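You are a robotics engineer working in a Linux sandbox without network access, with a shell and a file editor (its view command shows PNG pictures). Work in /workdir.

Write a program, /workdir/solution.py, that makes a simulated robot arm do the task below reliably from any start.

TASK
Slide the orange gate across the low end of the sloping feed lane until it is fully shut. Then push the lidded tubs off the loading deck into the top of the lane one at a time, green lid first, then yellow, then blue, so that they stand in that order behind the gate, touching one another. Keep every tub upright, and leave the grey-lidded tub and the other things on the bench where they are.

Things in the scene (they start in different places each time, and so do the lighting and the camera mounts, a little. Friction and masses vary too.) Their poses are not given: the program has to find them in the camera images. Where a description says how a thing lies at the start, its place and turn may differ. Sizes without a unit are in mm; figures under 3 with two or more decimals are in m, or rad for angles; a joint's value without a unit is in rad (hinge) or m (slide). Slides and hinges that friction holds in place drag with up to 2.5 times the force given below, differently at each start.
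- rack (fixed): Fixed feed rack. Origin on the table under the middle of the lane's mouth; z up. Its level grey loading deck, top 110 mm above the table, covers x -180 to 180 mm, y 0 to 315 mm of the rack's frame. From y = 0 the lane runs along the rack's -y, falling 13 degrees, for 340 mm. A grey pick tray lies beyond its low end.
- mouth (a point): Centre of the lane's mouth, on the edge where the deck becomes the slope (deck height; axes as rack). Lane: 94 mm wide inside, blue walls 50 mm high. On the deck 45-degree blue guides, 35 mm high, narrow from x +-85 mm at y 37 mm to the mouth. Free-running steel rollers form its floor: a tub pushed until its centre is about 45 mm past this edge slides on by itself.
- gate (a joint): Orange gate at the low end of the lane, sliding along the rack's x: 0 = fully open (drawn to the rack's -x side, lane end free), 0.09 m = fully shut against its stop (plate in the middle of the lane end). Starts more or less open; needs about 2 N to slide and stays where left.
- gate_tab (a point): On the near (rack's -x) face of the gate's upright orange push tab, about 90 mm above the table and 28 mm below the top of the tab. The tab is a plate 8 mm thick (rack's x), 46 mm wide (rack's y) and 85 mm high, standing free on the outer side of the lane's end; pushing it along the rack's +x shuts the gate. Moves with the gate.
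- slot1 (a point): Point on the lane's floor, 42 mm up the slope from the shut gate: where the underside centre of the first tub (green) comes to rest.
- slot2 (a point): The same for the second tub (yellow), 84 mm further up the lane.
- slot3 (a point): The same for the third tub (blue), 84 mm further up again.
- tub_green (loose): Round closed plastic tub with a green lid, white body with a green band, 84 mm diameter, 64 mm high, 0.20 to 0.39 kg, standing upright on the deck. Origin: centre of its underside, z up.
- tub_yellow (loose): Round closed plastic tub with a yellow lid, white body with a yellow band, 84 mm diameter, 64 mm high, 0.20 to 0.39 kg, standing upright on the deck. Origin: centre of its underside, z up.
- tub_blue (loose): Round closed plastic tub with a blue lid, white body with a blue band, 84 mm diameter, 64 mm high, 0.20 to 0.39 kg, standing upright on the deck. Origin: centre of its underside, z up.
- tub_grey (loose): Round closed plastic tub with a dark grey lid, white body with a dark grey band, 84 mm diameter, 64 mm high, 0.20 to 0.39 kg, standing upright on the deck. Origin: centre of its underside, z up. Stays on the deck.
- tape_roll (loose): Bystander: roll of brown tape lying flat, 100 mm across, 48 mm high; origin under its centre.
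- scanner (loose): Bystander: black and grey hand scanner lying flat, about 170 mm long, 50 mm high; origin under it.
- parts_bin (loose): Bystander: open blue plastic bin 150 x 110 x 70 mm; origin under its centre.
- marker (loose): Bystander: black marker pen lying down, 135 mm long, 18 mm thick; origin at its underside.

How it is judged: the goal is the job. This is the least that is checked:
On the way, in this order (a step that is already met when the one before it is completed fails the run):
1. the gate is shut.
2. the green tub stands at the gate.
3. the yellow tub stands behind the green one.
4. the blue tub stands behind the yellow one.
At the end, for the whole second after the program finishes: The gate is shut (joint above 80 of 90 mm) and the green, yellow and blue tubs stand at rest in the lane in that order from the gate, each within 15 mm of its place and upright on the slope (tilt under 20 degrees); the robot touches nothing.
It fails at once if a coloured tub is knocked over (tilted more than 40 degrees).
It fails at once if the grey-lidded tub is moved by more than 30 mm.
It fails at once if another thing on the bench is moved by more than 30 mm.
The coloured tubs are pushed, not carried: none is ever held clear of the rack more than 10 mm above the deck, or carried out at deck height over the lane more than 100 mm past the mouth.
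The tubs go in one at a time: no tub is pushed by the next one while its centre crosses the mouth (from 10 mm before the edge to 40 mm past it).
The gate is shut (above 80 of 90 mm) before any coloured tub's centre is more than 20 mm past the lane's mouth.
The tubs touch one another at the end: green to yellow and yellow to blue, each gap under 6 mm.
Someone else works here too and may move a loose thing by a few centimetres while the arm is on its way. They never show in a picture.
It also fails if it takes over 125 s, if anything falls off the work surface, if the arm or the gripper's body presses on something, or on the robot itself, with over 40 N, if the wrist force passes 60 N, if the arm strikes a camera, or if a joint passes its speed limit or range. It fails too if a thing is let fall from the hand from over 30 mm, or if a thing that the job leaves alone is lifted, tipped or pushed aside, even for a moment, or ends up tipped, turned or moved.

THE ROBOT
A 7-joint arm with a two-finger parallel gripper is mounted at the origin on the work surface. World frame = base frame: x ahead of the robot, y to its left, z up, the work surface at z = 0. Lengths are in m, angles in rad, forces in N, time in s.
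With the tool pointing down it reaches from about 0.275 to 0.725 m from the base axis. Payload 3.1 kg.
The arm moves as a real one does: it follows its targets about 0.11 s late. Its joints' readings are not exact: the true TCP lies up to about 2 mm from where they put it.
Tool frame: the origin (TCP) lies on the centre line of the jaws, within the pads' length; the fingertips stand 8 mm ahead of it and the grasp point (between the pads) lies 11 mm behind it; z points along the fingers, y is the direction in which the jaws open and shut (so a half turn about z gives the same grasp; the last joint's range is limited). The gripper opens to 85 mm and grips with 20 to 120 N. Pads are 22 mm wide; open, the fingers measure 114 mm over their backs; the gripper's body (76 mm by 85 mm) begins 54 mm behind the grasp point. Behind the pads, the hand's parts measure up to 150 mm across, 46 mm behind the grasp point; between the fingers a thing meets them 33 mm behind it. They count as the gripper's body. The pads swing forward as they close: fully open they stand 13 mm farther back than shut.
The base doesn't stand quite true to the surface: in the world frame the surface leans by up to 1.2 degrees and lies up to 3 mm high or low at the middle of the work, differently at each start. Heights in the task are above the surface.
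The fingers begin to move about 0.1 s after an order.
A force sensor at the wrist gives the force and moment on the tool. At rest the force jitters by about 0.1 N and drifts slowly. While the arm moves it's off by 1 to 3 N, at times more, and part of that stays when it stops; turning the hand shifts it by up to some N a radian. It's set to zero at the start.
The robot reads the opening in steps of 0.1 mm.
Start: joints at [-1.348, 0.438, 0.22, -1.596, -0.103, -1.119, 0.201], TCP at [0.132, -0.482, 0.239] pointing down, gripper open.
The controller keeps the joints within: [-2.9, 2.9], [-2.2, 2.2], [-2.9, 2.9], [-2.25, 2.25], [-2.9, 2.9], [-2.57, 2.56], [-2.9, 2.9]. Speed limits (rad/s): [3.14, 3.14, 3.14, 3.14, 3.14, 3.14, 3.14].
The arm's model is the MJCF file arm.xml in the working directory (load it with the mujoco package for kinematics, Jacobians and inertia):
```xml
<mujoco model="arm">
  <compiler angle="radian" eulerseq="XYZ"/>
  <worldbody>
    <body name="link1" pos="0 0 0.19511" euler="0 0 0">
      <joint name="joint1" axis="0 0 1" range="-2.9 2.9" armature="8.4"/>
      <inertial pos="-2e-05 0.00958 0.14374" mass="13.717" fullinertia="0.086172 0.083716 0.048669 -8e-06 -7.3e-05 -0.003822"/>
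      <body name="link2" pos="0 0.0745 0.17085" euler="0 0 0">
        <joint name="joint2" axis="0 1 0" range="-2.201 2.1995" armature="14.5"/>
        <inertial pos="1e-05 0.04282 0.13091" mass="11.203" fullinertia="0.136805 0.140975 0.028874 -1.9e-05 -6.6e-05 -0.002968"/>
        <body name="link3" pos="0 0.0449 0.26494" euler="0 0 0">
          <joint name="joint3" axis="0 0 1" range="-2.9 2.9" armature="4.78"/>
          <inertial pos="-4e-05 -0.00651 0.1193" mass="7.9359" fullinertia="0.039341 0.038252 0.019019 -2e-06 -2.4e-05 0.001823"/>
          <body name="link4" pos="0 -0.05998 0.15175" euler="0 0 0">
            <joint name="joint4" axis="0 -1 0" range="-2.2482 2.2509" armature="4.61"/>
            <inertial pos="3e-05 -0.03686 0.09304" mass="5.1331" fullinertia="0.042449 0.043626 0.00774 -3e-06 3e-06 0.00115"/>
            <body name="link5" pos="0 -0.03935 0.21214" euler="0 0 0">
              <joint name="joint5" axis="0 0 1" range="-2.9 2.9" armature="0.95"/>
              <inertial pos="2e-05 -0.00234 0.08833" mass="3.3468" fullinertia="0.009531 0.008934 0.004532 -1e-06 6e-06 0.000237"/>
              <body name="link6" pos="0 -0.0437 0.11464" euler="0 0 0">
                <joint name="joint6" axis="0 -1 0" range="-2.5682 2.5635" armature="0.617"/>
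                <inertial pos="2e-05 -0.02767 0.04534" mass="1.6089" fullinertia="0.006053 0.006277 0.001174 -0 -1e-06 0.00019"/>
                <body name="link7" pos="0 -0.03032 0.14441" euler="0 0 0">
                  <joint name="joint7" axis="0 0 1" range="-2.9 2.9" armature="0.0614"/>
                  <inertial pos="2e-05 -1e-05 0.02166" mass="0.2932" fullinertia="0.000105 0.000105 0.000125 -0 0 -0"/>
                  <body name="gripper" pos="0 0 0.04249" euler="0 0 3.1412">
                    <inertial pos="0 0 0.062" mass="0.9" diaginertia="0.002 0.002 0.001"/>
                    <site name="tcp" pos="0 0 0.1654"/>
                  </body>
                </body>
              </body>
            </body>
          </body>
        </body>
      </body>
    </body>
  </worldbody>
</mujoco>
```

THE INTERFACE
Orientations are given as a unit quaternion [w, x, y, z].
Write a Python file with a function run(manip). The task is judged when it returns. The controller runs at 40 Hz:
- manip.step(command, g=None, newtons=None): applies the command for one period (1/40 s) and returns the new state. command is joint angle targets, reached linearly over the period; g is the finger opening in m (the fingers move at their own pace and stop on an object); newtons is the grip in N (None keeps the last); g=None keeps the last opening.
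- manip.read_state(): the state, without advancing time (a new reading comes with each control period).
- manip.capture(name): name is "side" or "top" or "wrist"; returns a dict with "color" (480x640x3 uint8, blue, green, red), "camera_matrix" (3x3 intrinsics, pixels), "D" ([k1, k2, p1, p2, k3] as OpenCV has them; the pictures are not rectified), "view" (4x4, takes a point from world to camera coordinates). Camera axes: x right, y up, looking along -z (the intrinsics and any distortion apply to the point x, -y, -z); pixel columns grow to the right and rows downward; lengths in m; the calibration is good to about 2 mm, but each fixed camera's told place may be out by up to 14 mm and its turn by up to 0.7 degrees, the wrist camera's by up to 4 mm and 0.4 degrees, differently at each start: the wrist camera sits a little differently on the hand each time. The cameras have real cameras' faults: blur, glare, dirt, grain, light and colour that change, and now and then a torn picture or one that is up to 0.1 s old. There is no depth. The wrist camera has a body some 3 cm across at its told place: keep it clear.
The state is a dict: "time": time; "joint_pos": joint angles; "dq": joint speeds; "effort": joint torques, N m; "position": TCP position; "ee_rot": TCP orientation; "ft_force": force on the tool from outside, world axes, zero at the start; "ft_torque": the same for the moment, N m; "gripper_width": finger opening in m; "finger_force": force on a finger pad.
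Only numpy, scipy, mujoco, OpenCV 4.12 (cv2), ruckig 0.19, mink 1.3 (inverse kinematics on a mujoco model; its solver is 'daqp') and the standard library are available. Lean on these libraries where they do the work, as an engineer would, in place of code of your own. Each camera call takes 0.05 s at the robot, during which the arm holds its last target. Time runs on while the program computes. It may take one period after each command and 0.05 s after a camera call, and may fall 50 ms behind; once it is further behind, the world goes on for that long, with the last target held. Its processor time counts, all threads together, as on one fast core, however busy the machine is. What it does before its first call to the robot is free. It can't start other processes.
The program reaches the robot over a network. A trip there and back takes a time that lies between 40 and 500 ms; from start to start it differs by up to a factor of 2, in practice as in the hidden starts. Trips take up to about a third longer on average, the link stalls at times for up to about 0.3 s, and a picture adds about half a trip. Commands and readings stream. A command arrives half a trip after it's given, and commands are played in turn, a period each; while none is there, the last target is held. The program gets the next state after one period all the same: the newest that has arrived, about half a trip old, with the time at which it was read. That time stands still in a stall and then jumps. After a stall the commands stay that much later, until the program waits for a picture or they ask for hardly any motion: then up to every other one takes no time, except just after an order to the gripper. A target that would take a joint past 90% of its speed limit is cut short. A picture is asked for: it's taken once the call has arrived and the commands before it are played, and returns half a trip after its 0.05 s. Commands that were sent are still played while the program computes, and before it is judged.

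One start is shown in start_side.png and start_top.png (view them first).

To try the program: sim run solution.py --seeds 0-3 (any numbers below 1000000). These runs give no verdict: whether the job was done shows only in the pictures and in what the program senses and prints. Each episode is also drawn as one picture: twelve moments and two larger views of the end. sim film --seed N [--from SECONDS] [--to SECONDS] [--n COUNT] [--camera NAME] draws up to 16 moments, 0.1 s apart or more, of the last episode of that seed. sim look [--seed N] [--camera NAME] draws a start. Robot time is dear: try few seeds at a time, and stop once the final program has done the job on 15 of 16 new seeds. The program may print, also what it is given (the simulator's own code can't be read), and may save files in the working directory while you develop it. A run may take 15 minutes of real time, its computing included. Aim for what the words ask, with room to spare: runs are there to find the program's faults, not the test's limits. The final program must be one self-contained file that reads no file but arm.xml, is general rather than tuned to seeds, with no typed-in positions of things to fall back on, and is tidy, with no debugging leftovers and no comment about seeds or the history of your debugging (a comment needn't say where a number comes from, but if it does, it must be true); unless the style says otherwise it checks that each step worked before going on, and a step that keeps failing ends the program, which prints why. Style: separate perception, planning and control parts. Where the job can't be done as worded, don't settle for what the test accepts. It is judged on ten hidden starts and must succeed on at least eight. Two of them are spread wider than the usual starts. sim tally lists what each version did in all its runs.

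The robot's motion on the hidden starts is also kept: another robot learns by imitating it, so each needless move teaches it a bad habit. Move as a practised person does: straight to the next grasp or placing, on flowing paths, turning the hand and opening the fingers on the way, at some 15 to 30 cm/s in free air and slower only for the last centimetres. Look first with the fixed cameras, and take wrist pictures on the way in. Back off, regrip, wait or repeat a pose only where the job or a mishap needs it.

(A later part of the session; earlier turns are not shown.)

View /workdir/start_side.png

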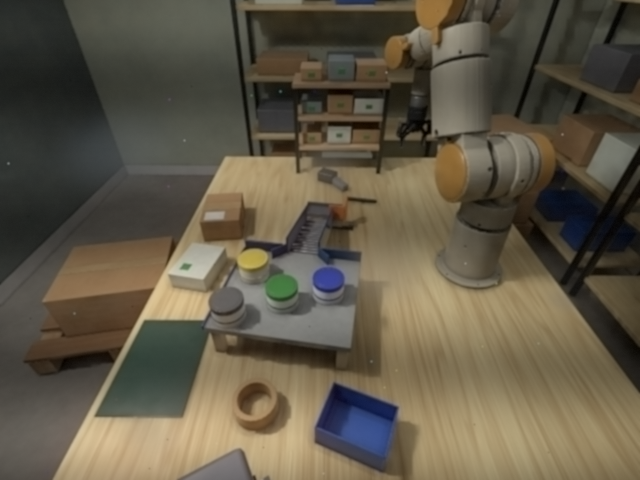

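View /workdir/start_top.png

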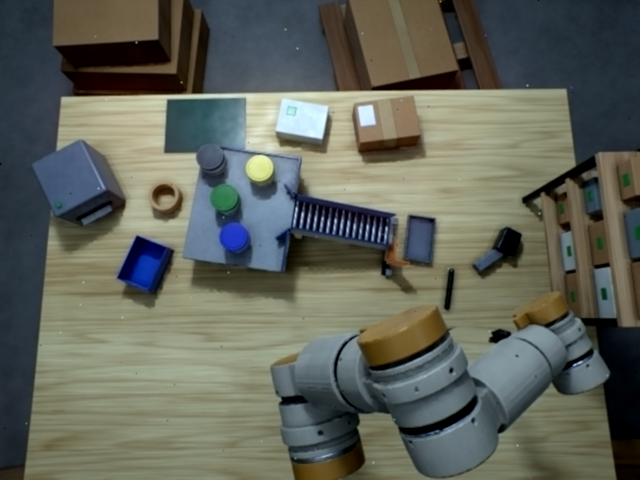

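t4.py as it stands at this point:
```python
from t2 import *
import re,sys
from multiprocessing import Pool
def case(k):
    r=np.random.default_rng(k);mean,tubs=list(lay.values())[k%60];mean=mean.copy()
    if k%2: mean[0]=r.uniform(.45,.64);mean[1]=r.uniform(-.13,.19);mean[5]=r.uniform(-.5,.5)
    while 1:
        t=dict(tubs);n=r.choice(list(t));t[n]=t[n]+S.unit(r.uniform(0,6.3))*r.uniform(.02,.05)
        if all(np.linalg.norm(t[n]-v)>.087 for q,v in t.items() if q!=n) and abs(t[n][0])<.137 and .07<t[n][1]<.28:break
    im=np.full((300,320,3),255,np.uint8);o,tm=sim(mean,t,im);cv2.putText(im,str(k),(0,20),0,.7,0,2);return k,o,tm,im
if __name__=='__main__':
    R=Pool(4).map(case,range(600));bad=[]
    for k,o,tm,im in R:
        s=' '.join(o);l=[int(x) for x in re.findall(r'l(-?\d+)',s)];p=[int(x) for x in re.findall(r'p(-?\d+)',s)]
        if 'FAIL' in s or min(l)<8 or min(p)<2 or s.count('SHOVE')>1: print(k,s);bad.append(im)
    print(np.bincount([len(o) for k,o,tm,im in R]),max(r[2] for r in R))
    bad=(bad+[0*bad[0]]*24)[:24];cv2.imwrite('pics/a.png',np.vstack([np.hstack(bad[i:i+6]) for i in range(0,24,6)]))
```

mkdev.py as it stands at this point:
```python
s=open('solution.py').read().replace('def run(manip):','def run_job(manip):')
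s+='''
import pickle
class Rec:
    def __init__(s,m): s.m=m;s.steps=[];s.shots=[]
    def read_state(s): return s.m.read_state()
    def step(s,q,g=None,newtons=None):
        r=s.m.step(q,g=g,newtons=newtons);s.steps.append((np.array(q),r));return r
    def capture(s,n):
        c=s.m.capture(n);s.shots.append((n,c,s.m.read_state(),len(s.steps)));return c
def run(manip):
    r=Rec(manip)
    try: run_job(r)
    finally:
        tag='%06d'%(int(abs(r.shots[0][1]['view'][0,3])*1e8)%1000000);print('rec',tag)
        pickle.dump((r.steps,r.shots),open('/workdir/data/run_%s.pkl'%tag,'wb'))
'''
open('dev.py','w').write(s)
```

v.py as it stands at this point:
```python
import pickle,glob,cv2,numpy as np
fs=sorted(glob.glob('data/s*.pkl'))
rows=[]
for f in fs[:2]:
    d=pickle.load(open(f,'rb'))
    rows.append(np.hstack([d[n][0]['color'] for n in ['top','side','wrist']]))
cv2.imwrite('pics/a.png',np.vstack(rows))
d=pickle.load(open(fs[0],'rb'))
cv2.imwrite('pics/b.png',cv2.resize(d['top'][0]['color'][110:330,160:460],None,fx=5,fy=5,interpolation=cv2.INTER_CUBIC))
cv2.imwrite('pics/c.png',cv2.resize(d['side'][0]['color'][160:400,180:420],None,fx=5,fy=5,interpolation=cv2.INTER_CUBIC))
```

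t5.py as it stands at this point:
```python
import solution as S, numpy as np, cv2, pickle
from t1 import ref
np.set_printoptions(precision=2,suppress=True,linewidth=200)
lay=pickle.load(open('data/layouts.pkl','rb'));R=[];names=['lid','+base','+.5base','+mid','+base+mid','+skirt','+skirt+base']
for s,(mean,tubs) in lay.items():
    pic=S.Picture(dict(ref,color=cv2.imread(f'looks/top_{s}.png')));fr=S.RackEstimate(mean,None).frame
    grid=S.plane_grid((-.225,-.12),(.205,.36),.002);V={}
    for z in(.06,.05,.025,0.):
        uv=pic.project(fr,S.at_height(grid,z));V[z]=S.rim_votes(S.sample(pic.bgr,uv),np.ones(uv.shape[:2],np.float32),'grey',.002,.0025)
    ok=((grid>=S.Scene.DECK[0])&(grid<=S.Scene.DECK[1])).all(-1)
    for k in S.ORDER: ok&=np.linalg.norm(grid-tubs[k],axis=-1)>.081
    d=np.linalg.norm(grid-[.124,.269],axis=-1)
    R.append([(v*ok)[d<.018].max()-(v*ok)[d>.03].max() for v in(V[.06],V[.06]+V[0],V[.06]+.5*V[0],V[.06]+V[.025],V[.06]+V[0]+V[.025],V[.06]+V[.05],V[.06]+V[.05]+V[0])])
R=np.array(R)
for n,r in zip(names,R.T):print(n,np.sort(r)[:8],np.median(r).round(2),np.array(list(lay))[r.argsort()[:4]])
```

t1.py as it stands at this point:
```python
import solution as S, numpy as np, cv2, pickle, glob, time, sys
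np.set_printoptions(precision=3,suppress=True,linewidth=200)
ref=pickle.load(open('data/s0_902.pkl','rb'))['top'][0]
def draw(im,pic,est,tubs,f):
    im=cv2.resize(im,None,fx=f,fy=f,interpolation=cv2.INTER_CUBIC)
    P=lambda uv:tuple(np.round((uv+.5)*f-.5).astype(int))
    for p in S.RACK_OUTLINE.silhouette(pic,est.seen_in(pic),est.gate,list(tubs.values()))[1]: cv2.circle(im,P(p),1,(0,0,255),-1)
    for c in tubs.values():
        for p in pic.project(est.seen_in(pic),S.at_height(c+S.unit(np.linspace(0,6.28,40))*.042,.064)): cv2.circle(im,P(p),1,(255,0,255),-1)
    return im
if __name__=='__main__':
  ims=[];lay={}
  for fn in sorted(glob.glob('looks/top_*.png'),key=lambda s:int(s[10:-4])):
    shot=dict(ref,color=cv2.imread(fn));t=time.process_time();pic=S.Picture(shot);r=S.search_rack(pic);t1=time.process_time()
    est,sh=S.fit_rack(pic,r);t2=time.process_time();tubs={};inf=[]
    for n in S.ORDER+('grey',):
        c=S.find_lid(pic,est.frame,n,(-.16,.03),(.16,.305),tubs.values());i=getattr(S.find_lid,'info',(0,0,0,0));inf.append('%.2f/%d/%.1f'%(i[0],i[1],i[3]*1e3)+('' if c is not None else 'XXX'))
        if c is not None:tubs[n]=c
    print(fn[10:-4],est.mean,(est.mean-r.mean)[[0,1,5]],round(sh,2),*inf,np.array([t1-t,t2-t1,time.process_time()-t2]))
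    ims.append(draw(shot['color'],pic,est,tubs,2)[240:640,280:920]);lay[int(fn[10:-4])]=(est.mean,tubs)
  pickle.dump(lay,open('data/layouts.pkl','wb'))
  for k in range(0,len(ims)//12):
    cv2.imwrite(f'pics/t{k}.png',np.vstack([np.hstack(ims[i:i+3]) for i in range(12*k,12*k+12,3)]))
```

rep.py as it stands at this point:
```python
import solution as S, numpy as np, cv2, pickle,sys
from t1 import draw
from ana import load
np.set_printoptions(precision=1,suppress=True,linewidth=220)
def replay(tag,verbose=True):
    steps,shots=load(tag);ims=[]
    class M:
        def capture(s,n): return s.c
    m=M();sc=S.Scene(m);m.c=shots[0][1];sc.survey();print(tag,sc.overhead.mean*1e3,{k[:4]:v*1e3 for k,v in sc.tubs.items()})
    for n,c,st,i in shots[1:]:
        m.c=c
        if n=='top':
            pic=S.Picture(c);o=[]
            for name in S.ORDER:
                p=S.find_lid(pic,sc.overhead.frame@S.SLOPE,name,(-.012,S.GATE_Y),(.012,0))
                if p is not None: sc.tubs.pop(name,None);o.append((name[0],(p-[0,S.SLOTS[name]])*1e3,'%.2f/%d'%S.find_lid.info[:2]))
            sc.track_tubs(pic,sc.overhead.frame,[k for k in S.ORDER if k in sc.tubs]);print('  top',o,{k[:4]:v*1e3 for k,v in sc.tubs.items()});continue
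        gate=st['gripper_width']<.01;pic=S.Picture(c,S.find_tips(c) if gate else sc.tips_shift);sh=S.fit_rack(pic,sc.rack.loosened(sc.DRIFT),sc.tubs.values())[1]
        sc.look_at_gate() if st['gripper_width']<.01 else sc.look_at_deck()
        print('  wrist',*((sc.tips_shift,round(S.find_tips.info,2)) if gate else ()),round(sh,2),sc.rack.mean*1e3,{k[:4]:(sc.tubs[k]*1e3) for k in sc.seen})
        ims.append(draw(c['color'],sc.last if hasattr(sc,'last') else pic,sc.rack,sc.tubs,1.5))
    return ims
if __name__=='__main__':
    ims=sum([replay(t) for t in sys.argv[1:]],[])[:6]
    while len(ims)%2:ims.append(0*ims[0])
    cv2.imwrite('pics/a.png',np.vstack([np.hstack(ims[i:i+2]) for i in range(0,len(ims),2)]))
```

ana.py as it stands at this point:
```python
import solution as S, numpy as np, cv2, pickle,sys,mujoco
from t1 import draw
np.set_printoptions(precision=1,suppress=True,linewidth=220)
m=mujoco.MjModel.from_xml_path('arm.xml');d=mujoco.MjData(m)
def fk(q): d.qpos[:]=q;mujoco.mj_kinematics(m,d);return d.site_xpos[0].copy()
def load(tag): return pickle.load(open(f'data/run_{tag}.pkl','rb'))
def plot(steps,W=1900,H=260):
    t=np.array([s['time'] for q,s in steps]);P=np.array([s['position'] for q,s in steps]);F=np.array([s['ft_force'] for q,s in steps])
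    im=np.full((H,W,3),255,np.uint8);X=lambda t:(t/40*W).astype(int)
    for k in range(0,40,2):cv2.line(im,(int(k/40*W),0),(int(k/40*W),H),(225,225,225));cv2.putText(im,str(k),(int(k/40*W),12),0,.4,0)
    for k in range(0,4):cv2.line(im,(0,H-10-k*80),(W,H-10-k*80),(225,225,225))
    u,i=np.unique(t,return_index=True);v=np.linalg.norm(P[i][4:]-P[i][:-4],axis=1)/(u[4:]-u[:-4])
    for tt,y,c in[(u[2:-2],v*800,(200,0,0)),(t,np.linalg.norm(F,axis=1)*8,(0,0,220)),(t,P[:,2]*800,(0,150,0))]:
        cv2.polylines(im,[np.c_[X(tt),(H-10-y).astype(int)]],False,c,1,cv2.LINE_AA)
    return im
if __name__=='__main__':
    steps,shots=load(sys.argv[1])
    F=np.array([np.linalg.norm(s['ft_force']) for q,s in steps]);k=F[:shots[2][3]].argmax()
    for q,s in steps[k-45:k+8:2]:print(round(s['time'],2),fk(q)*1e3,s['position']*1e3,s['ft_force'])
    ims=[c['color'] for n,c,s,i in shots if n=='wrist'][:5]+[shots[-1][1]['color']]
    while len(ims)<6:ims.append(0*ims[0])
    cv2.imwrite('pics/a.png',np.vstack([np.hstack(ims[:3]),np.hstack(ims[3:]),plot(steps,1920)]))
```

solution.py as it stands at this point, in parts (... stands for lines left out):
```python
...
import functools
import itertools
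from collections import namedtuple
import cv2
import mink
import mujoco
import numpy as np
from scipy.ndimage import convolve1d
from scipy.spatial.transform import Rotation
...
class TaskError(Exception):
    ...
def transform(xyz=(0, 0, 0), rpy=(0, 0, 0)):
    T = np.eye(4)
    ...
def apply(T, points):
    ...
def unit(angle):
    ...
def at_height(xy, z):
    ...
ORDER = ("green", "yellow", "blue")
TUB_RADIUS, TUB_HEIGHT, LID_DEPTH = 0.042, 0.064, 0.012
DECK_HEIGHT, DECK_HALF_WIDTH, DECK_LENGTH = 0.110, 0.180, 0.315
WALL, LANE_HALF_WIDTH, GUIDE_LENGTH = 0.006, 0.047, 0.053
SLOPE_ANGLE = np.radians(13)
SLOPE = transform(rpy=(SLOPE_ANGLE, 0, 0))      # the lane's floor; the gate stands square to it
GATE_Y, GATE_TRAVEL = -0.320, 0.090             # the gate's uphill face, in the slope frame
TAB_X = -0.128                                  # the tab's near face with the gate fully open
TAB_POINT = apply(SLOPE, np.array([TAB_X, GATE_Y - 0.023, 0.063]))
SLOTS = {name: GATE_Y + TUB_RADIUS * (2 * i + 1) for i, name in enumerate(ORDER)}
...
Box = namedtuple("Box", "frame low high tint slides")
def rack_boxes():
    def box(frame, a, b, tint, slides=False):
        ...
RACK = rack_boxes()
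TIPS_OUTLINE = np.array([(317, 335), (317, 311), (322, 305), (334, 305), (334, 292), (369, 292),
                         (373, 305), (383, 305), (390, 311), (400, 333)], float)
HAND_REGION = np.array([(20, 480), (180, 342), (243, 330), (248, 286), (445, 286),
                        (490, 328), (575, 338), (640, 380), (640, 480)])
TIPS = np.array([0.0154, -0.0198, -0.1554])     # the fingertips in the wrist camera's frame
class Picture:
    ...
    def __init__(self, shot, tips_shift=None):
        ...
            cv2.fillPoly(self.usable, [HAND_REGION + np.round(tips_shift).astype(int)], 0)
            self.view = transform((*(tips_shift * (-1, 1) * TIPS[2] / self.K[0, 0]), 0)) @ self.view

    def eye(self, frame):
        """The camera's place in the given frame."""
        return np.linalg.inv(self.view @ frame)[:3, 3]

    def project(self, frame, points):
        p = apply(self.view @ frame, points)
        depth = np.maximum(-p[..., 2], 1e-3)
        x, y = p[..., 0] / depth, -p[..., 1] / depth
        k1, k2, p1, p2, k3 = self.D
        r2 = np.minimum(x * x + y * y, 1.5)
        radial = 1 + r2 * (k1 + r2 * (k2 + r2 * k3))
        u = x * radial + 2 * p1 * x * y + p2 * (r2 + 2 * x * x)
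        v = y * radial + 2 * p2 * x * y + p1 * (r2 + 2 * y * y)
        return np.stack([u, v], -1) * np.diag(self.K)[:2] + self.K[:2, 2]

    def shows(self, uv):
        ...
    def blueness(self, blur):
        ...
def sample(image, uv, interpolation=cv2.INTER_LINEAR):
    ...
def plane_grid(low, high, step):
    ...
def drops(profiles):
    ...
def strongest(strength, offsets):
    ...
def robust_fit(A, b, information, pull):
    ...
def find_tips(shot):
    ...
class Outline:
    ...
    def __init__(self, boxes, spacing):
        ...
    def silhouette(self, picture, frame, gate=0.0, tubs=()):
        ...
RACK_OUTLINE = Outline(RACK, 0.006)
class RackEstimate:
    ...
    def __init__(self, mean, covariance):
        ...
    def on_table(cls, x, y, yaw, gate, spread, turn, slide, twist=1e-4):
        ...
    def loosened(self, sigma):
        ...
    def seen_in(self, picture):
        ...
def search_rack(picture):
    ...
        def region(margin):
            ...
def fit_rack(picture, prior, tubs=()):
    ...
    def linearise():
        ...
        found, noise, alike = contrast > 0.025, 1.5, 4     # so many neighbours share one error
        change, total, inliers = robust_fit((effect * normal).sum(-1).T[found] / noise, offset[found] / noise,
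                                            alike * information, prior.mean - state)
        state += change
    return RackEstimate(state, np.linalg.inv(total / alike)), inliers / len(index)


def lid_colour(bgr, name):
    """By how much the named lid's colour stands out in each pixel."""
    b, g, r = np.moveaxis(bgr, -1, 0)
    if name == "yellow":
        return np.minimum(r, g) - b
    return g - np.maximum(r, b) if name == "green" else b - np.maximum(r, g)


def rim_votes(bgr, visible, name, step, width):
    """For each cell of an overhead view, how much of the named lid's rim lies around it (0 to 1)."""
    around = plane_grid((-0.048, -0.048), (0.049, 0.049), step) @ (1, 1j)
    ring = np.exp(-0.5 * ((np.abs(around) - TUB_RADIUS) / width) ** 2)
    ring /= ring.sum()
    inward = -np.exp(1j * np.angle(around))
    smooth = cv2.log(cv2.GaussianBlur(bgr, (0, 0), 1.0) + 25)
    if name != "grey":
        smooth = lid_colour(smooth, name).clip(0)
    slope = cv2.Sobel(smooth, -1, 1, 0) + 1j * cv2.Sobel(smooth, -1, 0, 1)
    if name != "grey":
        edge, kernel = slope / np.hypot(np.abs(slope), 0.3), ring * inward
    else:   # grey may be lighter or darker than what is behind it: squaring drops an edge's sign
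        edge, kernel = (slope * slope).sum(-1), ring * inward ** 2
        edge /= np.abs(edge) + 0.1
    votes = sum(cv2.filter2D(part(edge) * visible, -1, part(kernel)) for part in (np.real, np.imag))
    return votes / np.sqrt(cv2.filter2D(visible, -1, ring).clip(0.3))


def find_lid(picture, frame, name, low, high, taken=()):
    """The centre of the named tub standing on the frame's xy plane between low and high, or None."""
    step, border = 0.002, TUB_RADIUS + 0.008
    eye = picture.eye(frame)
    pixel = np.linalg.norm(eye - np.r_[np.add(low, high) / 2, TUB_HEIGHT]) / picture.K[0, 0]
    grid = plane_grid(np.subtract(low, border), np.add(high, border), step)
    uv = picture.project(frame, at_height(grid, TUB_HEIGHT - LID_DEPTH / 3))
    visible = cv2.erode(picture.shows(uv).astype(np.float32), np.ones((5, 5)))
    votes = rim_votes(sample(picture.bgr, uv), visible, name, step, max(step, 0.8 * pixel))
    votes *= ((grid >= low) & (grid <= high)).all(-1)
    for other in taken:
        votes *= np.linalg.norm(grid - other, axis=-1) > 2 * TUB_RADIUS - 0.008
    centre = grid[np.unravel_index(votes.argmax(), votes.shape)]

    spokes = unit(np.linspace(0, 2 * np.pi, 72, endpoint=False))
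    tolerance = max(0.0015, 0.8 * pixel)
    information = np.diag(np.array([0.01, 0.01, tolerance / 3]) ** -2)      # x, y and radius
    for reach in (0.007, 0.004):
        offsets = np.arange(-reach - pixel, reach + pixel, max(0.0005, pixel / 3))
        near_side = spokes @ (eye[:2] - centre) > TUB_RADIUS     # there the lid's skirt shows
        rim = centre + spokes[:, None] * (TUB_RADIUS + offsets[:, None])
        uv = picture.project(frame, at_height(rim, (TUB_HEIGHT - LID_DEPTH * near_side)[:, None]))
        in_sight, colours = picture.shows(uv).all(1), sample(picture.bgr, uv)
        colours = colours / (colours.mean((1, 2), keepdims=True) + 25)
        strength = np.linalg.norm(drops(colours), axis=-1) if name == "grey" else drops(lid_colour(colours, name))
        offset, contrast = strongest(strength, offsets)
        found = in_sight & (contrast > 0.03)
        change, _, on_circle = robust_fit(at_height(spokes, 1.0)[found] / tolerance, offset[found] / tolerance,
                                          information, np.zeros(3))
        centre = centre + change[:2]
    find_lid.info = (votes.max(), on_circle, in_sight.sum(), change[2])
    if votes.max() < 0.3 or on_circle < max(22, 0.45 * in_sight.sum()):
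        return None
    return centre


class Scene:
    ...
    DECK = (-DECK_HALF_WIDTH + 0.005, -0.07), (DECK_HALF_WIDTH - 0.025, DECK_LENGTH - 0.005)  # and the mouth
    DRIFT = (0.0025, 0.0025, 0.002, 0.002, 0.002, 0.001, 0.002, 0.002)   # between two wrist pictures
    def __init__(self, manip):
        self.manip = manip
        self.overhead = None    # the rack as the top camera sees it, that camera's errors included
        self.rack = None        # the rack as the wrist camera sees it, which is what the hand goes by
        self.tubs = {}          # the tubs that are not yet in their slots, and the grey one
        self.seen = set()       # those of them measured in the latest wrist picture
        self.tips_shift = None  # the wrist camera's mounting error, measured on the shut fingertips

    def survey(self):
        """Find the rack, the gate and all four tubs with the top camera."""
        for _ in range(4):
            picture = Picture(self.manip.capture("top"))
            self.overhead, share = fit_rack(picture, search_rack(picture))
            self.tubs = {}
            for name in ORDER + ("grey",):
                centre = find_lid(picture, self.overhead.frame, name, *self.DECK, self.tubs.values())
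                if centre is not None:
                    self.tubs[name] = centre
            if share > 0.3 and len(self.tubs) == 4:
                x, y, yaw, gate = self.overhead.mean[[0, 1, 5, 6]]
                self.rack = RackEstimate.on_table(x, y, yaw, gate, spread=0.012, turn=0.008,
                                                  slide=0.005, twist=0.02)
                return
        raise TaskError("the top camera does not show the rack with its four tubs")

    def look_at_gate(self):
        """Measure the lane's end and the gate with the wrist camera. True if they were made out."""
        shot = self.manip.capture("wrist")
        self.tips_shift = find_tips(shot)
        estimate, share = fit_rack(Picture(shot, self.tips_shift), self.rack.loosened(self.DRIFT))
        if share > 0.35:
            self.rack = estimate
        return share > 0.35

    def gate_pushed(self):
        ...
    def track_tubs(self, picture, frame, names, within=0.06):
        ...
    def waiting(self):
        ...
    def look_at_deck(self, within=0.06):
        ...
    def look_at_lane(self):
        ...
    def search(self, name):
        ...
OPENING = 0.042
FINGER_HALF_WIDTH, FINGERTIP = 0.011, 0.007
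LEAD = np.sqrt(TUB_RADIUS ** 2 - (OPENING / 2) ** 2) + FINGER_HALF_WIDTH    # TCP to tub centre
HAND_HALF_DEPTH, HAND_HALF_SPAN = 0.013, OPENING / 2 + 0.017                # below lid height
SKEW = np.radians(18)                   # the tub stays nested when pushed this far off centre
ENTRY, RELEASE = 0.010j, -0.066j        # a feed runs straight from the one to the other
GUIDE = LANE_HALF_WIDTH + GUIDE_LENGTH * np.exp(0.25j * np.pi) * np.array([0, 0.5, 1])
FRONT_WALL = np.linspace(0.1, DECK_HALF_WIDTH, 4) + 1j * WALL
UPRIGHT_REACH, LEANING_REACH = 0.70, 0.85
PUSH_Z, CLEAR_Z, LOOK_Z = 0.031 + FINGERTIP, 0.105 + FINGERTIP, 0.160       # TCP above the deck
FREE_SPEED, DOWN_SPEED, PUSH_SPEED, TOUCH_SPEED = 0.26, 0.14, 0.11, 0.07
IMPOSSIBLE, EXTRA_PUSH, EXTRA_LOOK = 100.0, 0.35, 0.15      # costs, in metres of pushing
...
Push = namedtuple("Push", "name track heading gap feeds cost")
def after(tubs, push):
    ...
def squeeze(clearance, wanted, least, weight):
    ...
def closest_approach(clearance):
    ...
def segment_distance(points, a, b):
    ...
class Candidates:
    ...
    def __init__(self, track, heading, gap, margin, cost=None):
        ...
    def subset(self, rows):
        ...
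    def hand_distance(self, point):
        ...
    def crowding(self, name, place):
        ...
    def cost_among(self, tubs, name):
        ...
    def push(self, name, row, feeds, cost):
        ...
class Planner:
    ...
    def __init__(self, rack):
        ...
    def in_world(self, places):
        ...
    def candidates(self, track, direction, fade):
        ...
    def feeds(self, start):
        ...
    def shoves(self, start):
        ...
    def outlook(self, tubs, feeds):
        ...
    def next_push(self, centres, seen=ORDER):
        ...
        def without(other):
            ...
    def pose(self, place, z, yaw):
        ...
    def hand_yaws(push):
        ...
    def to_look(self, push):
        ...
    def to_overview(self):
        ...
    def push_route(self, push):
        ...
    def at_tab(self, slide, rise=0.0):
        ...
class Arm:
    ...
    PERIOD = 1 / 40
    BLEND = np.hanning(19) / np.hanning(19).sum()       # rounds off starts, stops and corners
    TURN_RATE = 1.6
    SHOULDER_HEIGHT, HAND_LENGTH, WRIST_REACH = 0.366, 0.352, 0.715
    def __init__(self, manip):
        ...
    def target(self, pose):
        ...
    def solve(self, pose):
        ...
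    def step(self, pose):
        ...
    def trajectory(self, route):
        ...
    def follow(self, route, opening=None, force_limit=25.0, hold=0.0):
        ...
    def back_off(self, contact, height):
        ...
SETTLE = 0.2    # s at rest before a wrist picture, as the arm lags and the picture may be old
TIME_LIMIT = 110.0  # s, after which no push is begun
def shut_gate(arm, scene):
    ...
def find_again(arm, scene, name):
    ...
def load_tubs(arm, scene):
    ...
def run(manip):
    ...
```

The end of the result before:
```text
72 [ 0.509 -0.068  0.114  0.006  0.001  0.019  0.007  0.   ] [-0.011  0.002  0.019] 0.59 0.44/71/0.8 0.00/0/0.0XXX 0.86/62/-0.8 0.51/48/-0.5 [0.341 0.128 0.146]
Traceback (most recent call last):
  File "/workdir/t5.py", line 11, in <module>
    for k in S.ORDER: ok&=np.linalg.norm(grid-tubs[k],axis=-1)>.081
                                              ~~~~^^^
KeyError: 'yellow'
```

```bash
cd /workdir; export OMP_NUM_THREADS=1; sed -i 's/for k in S.ORDER: ok/for k in set(S.ORDER)\&set(tubs): ok/' t5.py; python t5.py; python - <<'E'
import cv2
im=cv2.imread('looks/top_72.png');cv2.imwrite('pics/b.png',cv2.resize(im[140:320,200:460],None,fx=4,fy=4,interpolation=cv2.INTER_CUBIC))
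E
```

View /workdir/pics/b.png

```text
lid [-0.05 -0.05 -0.03  0.01  0.03  0.04  0.04  0.05] 0.2 [72 74 31 63]
+base [-0.15 -0.11 -0.02 -0.02 -0.01  0.06  0.08  0.09] 0.2 [72 74 10 31]
+.5base [-0.1  -0.04 -0.03  0.07  0.08  0.09  0.1   0.11] 0.2 [72 74 31 71]
+mid [-0.2  -0.08 -0.01  0.    0.01  0.03  0.05  0.06] 0.24 [72 74 89 71]
+base+mid [-0.3  -0.17 -0.12 -0.04  0.02  0.03  0.05  0.05] 0.24 [72 74 56 71]
+skirt [-0.09 -0.08 -0.05 -0.    0.05  0.08  0.09  0.1 ] 0.37 [72 74 31 63]
+skirt+base [-0.2  -0.09 -0.03  0.1   0.15  0.19  0.19  0.22] 0.41 [72 31 74 71]
```

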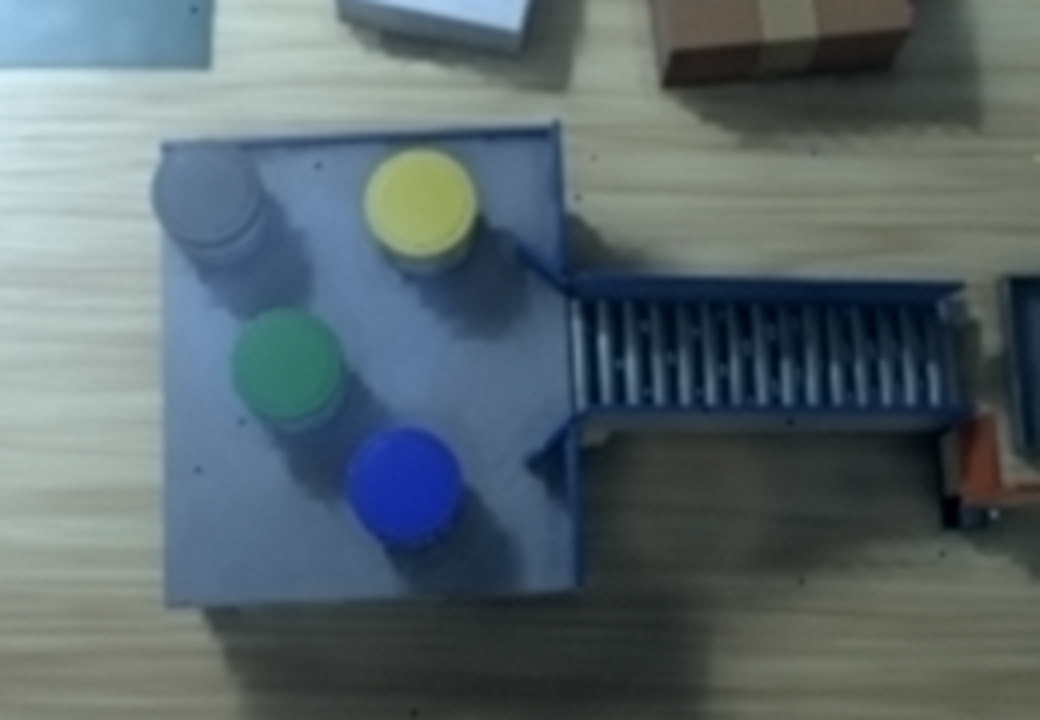

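```bash
cd /workdir; for s in $(seq 3 110); do p=$(sim look --seed $s --camera side | awk '/picture/{print $2}'); cp $p looks/side_$s.png; rm $p; done
python - <<'E'
s=open('solution.py').read()
def rep(a,b):
    global s
    assert s.count(a)==1,(a,s.count(a)); s=s.replace(a,b)
def between(a,b,new):
    global s
    i=s.index(a);j=s.index(b,i);s=s[:i]+new+s[j:]
between("def rim_votes","    spokes = unit",'''def lid_votes(picture, frame, name, grid, z):
    """For each place of the grid, how much of the named lid's rim lies around it at height z (0 to 1)."""
    uv = picture.project(frame, at_height(grid, z))
    visible = cv2.erode(picture.shows(uv).astype(np.float32), np.ones((5, 5)))
    image = cv2.log(cv2.GaussianBlur(sample(picture.bgr, uv), (0, 0), 1.0) + 25)
    around = plane_grid((-LID_BORDER, -LID_BORDER), (LID_BORDER + CELL / 2,) * 2, CELL) @ (1, 1j)
    width = max(CELL, 0.8 * picture.pixel_size(frame, grid.mean((0, 1))))
    ring = np.exp(-0.5 * ((np.abs(around) - TUB_RADIUS) / width) ** 2)
    ring /= ring.sum()
    inward = -np.exp(1j * np.angle(around))

    def slope(values):
        return cv2.Sobel(values, -1, 1, 0) + 1j * cv2.Sobel(values, -1, 0, 1)

    if name == "grey":      # lighter or darker than what is behind it: squaring drops an edge's sign
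        edge, kernel, weight = np.square(slope(image)).sum(-1), ring * inward ** 2, 1.0
        edge /= np.abs(edge) + 0.1
    else:
        colours = {lid: lid_colour(image, lid) for lid in ORDER}
        edge, kernel = slope(colours[name]), ring * inward
        edge /= np.hypot(np.abs(edge), 0.3)
        right_colour = visible * (colours[name] >= np.max(list(colours.values()), 0).clip(0.04))
        middle = (round(1.4 * TUB_RADIUS / CELL),) * 2
        weight = (1.5 * cv2.blur(right_colour, middle) / (cv2.blur(visible, middle) + 0.01)).clip(0, 1)
    votes = sum(cv2.filter2D(part(edge) * visible, -1, part(kernel)) for part in (np.real, np.imag))
    return weight * votes / np.sqrt(cv2.filter2D(visible, -1, ring).clip(0.3))


def find_lid(picture, frame, name, low, high, taken=(), second_view=None):
    """The centre of the named tub standing on the frame's xy plane between low and high, or None.

    A second view (picture, frame) from low down tells a tub from the round shadow of another.
    """
    grid = plane_grid(np.subtract(low, LID_BORDER), np.add(high, LID_BORDER), CELL)
    votes = lid_votes(picture, frame, name, grid, TUB_HEIGHT - LID_DEPTH / 3)
    if second_view:
        second = sum(lid_votes(*second_view, name, grid, z) for z in (TUB_HEIGHT, TUB_HEIGHT - LID_DEPTH))
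        votes = (votes + cv2.dilate(second, np.ones((5, 5)))) / 2
    votes *= ((grid >= low) & (grid <= high)).all(-1)
    for other in taken:
        votes *= np.linalg.norm(grid - other, axis=-1) > 2 * TUB_RADIUS - 0.005
    centre = grid[np.unravel_index(votes.argmax(), votes.shape)]
    find_lid.votes = votes, grid

    eye, pixel = picture.eye(frame), picture.pixel_size(frame, centre)
''')
rep("def lid_colour(","CELL, LID_BORDER = 0.002, TUB_RADIUS + 0.008     # of the grids on which lids are looked for\n\n\ndef lid_colour(")
rep("    def project(self",'''    def pixel_size(self, frame, xy):
        """How wide a pixel is on a lid at the given place."""
        return np.linalg.norm(self.eye(frame) - np.r_[xy, TUB_HEIGHT]) / self.K[0, 0]

    def project(self''')
between("    def survey(self","    def look_at_gate",'''    def survey(self):
        """Find the rack, the gate and all four tubs with the fixed cameras."""
        for _ in range(4):
            top, side = Picture(self.manip.capture("top")), Picture(self.manip.capture("side"))
            self.overhead, share = fit_rack(top, search_rack(top))
            place, self.tubs = self.overhead.mean[[0, 1, 5, 6]], {}
            for name in ORDER:
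                centre = find_lid(top, self.overhead.frame, name, *self.DECK, self.tubs.values())
                if centre is not None:
                    self.tubs[name] = centre
            rough = RackEstimate.on_table(*place, spread=0.018, turn=0.015, slide=0.005)
            sideways, side_share = fit_rack(side, rough, self.tubs.values())
            self.side_share, self.sideways = side_share, sideways
            self.tubs["grey"] = find_lid(top, self.overhead.frame, "grey", *self.DECK, list(self.tubs.values()),
                                         (side, sideways.frame) if side_share > 0.25 else None)
            if share > 0.3 and len(self.tubs) == 4 and self.tubs["grey"] is not None:
                self.rack = RackEstimate.on_table(*place, spread=0.012, turn=0.008, slide=0.005, twist=0.02)
                return
        raise TaskError("the fixed cameras do not show the rack with its four tubs")

''')
open('solution.py','w').write(s)
E
cat > t6.py <<'E'
import solution as S, numpy as np, cv2, pickle
from t1 import draw
from multiprocessing import Pool
np.set_printoptions(precision=2,suppress=True,linewidth=200)
ref=pickle.load(open('data/s0_902.pkl','rb'))
def one(s):
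    class M:
        def capture(_,n): return dict(ref[n][0],color=cv2.imread(f'looks/{n}_{s}.png'))
    sc=S.Scene(M())
    try:sc.survey()
    except S.TaskError: print('FAIL',s);return
    v,g=S.find_lid.votes;d=np.linalg.norm(g-[.124,.269],axis=-1);on=S.find_lid.info[1]
    c=M().capture('side');im=draw(c['color'],S.Picture(c),sc.sideways,sc.tubs,2)[360:800,320:800]
    top=S.Picture(M().capture('top'));q=[]
    for n in S.ORDER:S.find_lid(top,sc.overhead.frame,n,*sc.DECK);q+=S.find_lid.info[:2]
    return s,v[d<.018].max()-v[d>.03].max(),sc.side_share,on,q,im,sc.overhead.mean,sc.tubs
if __name__=='__main__':
    R=[r for r in Pool(4).map(one,range(3,111)) if r]
    for k in(1,2,3):print([(r[0],round(float(r[k]),2)) for r in sorted(R,key=lambda r:r[k])[:8]],np.median([r[k] for r in R]))
    print(np.min([r[4] for r in R],0))
    pickle.dump({r[0]:r[6:8] for r in R},open('data/layouts.pkl','wb'))
    ims=[r[5] for r in sorted(R,key=lambda r:r[1])[:4]+sorted(R,key=lambda r:r[2])[:4]];cv2.imwrite('pics/a.png',np.vstack([np.hstack(ims[:4]),np.hstack(ims[4:])]))
E
OMP_NUM_THREADS=1 python t6.py
```

View /workdir/pics/a.png

```text
FAIL 38
FAIL 77
FAIL 24
[(71, 0.06), (82, 0.12), (62, 0.12), (80, 0.14), (84, 0.14), (76, 0.15), (30, 0.16), (39, 0.17)] 0.34822458
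[(84, 0.14), (30, 0.21), (76, 0.21), (39, 0.21), (71, 0.22), (14, 0.24), (102, 0.26), (15, 0.27)] 0.37822349570200575
[(92, 33.0), (96, 36.0), (22, 38.0), (74, 38.0), (78, 38.0), (91, 42.0), (93, 42.0), (63, 43.0)] 56.0
[ 0.53 47.    0.68 41.    0.68 51.  ]
```

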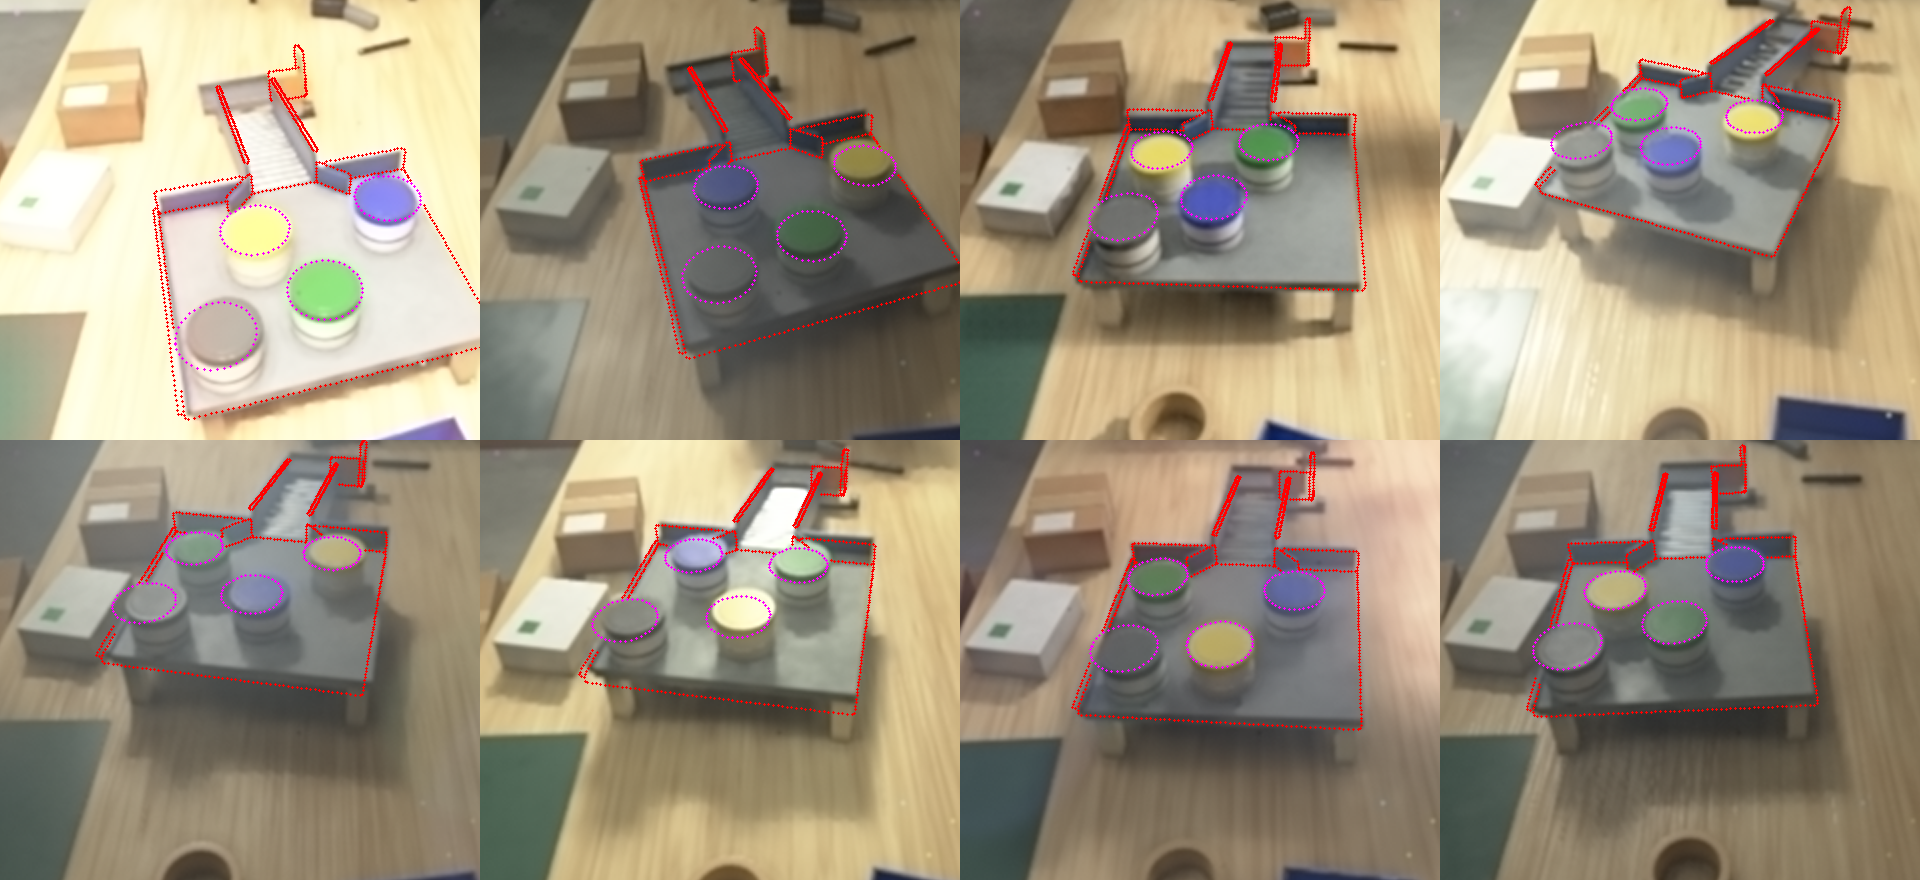

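```bash
cd /workdir; python - <<'E'
s=open('solution.py').read()
def rep(a,b):
    global s
    assert s.count(a)==1,(a,s.count(a)); s=s.replace(a,b)
rep("        votes = (votes + cv2.dilate(second, np.ones((5, 5)))) / 2\n","        peaks = votes == cv2.dilate(votes, np.ones((7, 7)))\n        votes = peaks * (votes + cv2.dilate(second, np.ones((9, 9)))) / 2\n")
rep("""            sideways, side_share = fit_rack(side, rough, self.tubs.values())
            self.side_share, self.sideways = side_share, sideways
""","""            sideways, self.side_share = fit_rack(side, rough, self.tubs.values())
            self.sideways = sideways
""")
rep("(side, sideways.frame) if side_share > 0.25 else None)","(side, sideways.frame))")
open('solution.py','w').write(s)
E
sed -i "s/print('FAIL',s)/print('FAIL',s,sc.tubs,S.find_lid.info)/" t6.py; OMP_NUM_THREADS=1 python t6.py
```

```text
FAIL 77 {'green': array([0.1 , 0.13]), 'blue': array([0.02, 0.22]), 'grey': array([-0.07,  0.14])} (np.float32(1.1233675), np.int64(72), np.int64(72), np.float64(-0.0005688365809208343))
[(62, 0.13), (92, 0.16), (38, 0.16), (82, 0.17), (30, 0.17), (26, 0.2), (28, 0.21), (80, 0.23)] 0.36630273
[(84, 0.14), (30, 0.21), (76, 0.21), (39, 0.21), (71, 0.22), (14, 0.24), (102, 0.26), (15, 0.27)] 0.37822349570200575
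[(91, 34.0), (22, 35.0), (74, 38.0), (27, 39.0), (92, 41.0), (29, 42.0), (93, 42.0), (72, 44.0)] 56.0
[ 0.53 46.    0.68 41.    0.68 51.  ]
```

```bash
cd /workdir; python - <<'E'
import cv2,numpy as np
im=cv2.imread('looks/top_77.png');cv2.imwrite('pics/b.png',cv2.resize(im[140:320,160:420],None,fx=4,fy=4,interpolation=cv2.INTER_CUBIC))
import solution as S
from t1 import ref
p=S.Picture(dict(ref,color=im));e,sh=S.fit_rack(p,S.search_rack(p));print(sh,S.find_lid(p,e.frame,'yellow',*S.Scene.DECK),S.find_lid.info)
uv=p.project(e.frame,np.array([[-.07,.14,.064],[-.07,.06,0]]));print(S.sample(p.bgr,uv))
E
```

View /workdir/pics/b.png

```text
0.5593869731800766 None (np.float32(0.8015131), np.int64(27), np.int64(72), np.float64(0.00019349094613584653))
[[130.    255.    255.   ]
 [160.35  152.603 144.375]]
```

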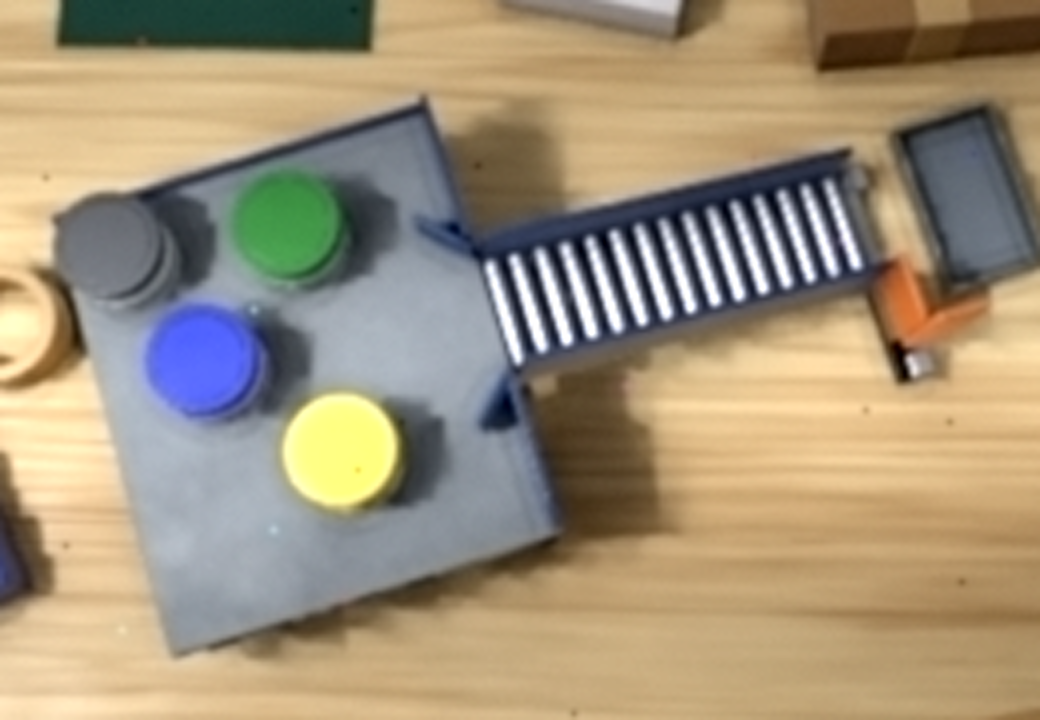

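```bash
cd /workdir; python - <<'E'
s=open('solution.py').read()
def rep(a,b):
    global s
    assert s.count(a)==1,(a,s.count(a)); s=s.replace(a,b)
rep("    for reach in (0.007, 0.004):\n        offsets = np.arange(-reach - pixel, reach + pixel, max(0.0005, pixel / 3))","    for reach in (0.007 + 1.5 * pixel, 0.004 + 1.5 * pixel):\n        offsets = np.arange(-reach, reach, max(0.0005, pixel / 3))")
rep("""    if votes.max() < 0.3 or on_circle < max(22, 0.45 * in_sight.sum()):
        return None
    return centre
""","""    needed = max(22, (0.3 if votes.max() > 0.5 else 0.45) * in_sight.sum())
    return centre if votes.max() > 0.3 and on_circle >= needed else None
""")
open('solution.py','w').write(s)
s=open('rep.py').read().replace("def capture(s,n): return s.c","def capture(s,n): return s.c if n!='side' else shots[1][1]").replace("for n,c,st,i in shots[1:]:","for n,c,st,i in shots[2:]:");open('rep.py','w').write(s)
s=open('ana.py').read().replace("shots[2][3]","shots[3][3]");open('ana.py','w').write(s)
E
export OMP_NUM_THREADS=1; python t6.py; python t4.py; unset OMP_NUM_THREADS; python mkdev.py; sim run dev.py --seeds 59,72,77,21,25,43
```

```text
[(62, 0.13), (92, 0.16), (38, 0.16), (82, 0.17), (30, 0.17), (26, 0.2), (28, 0.21), (80, 0.23)] 0.36732203
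[(84, 0.14), (30, 0.21), (39, 0.21), (76, 0.22), (71, 0.22), (14, 0.24), (102, 0.26), (15, 0.26)] 0.3780485294601983
[(93, 29.0), (91, 38.0), (3, 41.0), (38, 41.0), (49, 42.0), (72, 42.0), (78, 42.0), (29, 43.0)] 53.0
[ 0.53 41.    0.68 41.    0.68 54.  ]
2 b-SHOVE(l15 p23 r697 g12) y-SHOVE(l15 p7 r638 g12) g(l64 p9 r639 g12) y(l173 p40 r591 g12) b(l120 p106 r762 g14)
41 g(l38 p1 r853 g14) y(l43 p39 r804 g17) b(l203 p162 r703 g12)
315 y-SHOVE(l7 p10 r679 g12) g(l24 p36 r809 g17) y(l11 p10 r667 g12) b(l60 p39 r766 g15)
375 g-SHOVE(l63 p11 r853 g19) y-SHOVE(l30 p35 r697 g12) b-SHOVE(l16 p18 r741 g13) g(l33 p11 r855 g19) y(l103 p96 r664 g12) b(l89 p21 r767 g15)
[  0   0   0 489 109   1   1] 1.159279683
seed 59: ran (28.49 s, 0.41 s of it while the program computed)
  peaks (forces smoothed over 0.04 s; joint_speed as a share of its limit): {'wrist_N': 16.9, 'joint_speed': 0.6}
  printed:
    gate [ 0.41532503 -0.36180581  0.10715858] [ 0.41477714 -0.36218413  0.10765074 -0.1465538 ]
    8.8 green True 0.18 {'yellow', 'green'} {'green': [-94.0, 124.0], 'yellow': [-36.0, 232.0], 'blue': [94.0, 159.0], 'grey': [128.0, 272.0]}
    15.0 yellow True 0.23 {'grey', 'yellow'} {'yellow': [-36.0, 232.0], 'blue': [95.0, 158.0], 'grey': [121.0, 268.0]}
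    21.6 blue True 0.22 {'blue', 'grey'} {'blue': [94.0, 153.0], 'grey': [124.0, 267.0]}
    Done: the gate is shut and the green, yellow and blue tubs stand behind it.
    rec 956144
seed 72: ran (30.32 s, 0.35 s of it while the program computed)
  peaks (forces smoothed over 0.04 s; joint_speed as a share of its limit): {'wrist_N': 21.46, 'joint_speed': 0.6}
  printed:
    gate [ 0.51446667 -0.41858437  0.10618471] [ 0.51579701 -0.4172562   0.10694391  0.05486431]
    10.5 green True 0.21 {'blue', 'green', 'grey'} {'green': [-10.0, 213.0], 'yellow': [111.0, 111.0], 'blue': [-101.0, 129.0], 'grey': [123.0, 271.0]}
    17.0 yellow True 0.18 {'yellow', 'grey'} {'yellow': [109.0, 109.0], 'blue': [-101.0, 129.0], 'grey': [126.0, 270.0]}
    23.4 blue True 0.19 {'blue'} {'blue': [-103.0, 128.0], 'grey': [126.0, 270.0]}
    Done: the gate is shut and the green, yellow and blue tubs stand behind it.
    rec 103691
seed 77: ran (30.08 s, 0.34 s of it while the program computed)
  peaks (forces smoothed over 0.04 s; joint_speed as a share of its limit): {'wrist_N': 23.98, 'joint_speed': 0.5}
  printed:
    gate [ 0.62199582 -0.23088347  0.10027802] [ 0.62121836 -0.23012704  0.10060719  0.32167269]
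    10.6 green True 0.2 {'blue', 'grey', 'green'} {'green': [103.0, 131.0], 'yellow': [-76.0, 141.0], 'blue': [22.0, 220.0], 'grey': [130.0, 267.0]}
    16.8 yellow True 0.17 {'yellow', 'blue'} {'yellow': [-78.0, 139.0], 'blue': [20.0, 220.0], 'grey': [130.0, 267.0]}
    23.0 blue True 0.22 {'blue', 'grey'} {'blue': [21.0, 221.0], 'grey': [128.0, 266.0]}
    Done: the gate is shut and the green, yellow and blue tubs stand behind it.
    rec 144155
seed 21: ran (34.71 s, 0.68 s of it while the program computed)
  peaks (forces smoothed over 0.04 s; joint_speed as a share of its limit): {'wrist_N': 16.38, 'joint_speed': 0.53}
  printed:
    gate [ 0.58285064 -0.34777116  0.10504768] [ 0.5825208  -0.34643998  0.10557818  0.09892735]
    9.7 blue False 1.06 {'yellow', 'blue', 'green'} {'green': [95.0, 151.0], 'yellow': [6.0, 249.0], 'blue': [-48.0, 102.0], 'grey': [128.0, 278.0]}
    15.0 green True 0.28 {'yellow', 'blue', 'green'} {'green': [98.0, 153.0], 'yellow': [8.0, 251.0], 'blue': [-77.0, 108.0], 'grey': [128.0, 278.0]}
    21.8 yellow True 0.27 {'yellow', 'grey'} {'yellow': [8.0, 251.0], 'blue': [-76.0, 108.0], 'grey': [119.0, 273.0]}
    28.3 blue True 0.15 {'blue'} {'blue': [-78.0, 107.0], 'grey': [119.0, 273.0]}
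    Done: the gate is shut and the green, yellow and blue tubs stand behind it.
    rec 023230
seed 25: ran (33.83 s, 0.57 s of it while the program computed)
  peaks (forces smoothed over 0.04 s; joint_speed as a share of its limit): {'wrist_N': 25.61, 'joint_speed': 0.6}
  printed:
    gate [ 0.53720927 -0.42621461  0.10263772] [ 0.53670733 -0.42666319  0.10382981 -0.00893637]
    10.2 blue False 1.03 {'blue', 'green'} {'green': [4.0, 219.0], 'yellow': [97.0, 148.0], 'blue': [-79.0, 134.0], 'grey': [125.0, 268.0]}
    14.3 green True 0.26 {'grey', 'blue', 'green'} {'green': [7.0, 220.0], 'yellow': [97.0, 148.0], 'blue': [-88.0, 134.0], 'grey': [127.0, 268.0]}
    20.8 yellow True 0.26 {'grey', 'yellow'} {'yellow': [97.0, 144.0], 'blue': [-85.0, 138.0], 'grey': [131.0, 265.0]}
    27.1 blue True 0.18 {'blue'} {'blue': [-89.0, 134.0], 'grey': [131.0, 265.0]}
    Done: the gate is shut and the green, yellow and blue tubs stand behind it.
    rec 019144
seed 43: ran (31.04 s, 0.38 s of it while the program computed)
  peaks (forces smoothed over 0.04 s; joint_speed as a share of its limit): {'wrist_N': 26.93, 'joint_speed': 0.59}
  printed:
    gate [ 0.63438891 -0.27480188  0.10558901] [ 0.63545637 -0.27426544  0.1074021   0.23698725]
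    10.4 green True 0.19 {'green', 'yellow'} {'green': [-107.0, 133.0], 'yellow': [-24.0, 208.0], 'blue': [106.0, 159.0], 'grey': [129.0, 273.0]}
    16.8 yellow True 0.21 {'grey', 'yellow'} {'yellow': [-24.0, 210.0], 'blue': [105.0, 159.0], 'grey': [127.0, 271.0]}
    23.7 blue True 0.4 {'grey', 'blue'} {'blue': [107.0, 158.0], 'grey': [131.0, 269.0]}
    Done: the gate is shut and the green, yellow and blue tubs stand behind it.
    rec 973179
seed 21 drawn, picture: /workdir/pics/film_14_21.png
seed 25 drawn, picture: /workdir/pics/film_14_25.png
seed 43 drawn, picture: /workdir/pics/film_14_43.png
seed 59 drawn, picture: /workdir/pics/film_14_59.png
seed 72 drawn, picture: /workdir/pics/film_14_72.png
seed 77 drawn, picture: /workdir/pics/film_14_77.png
6 run
```

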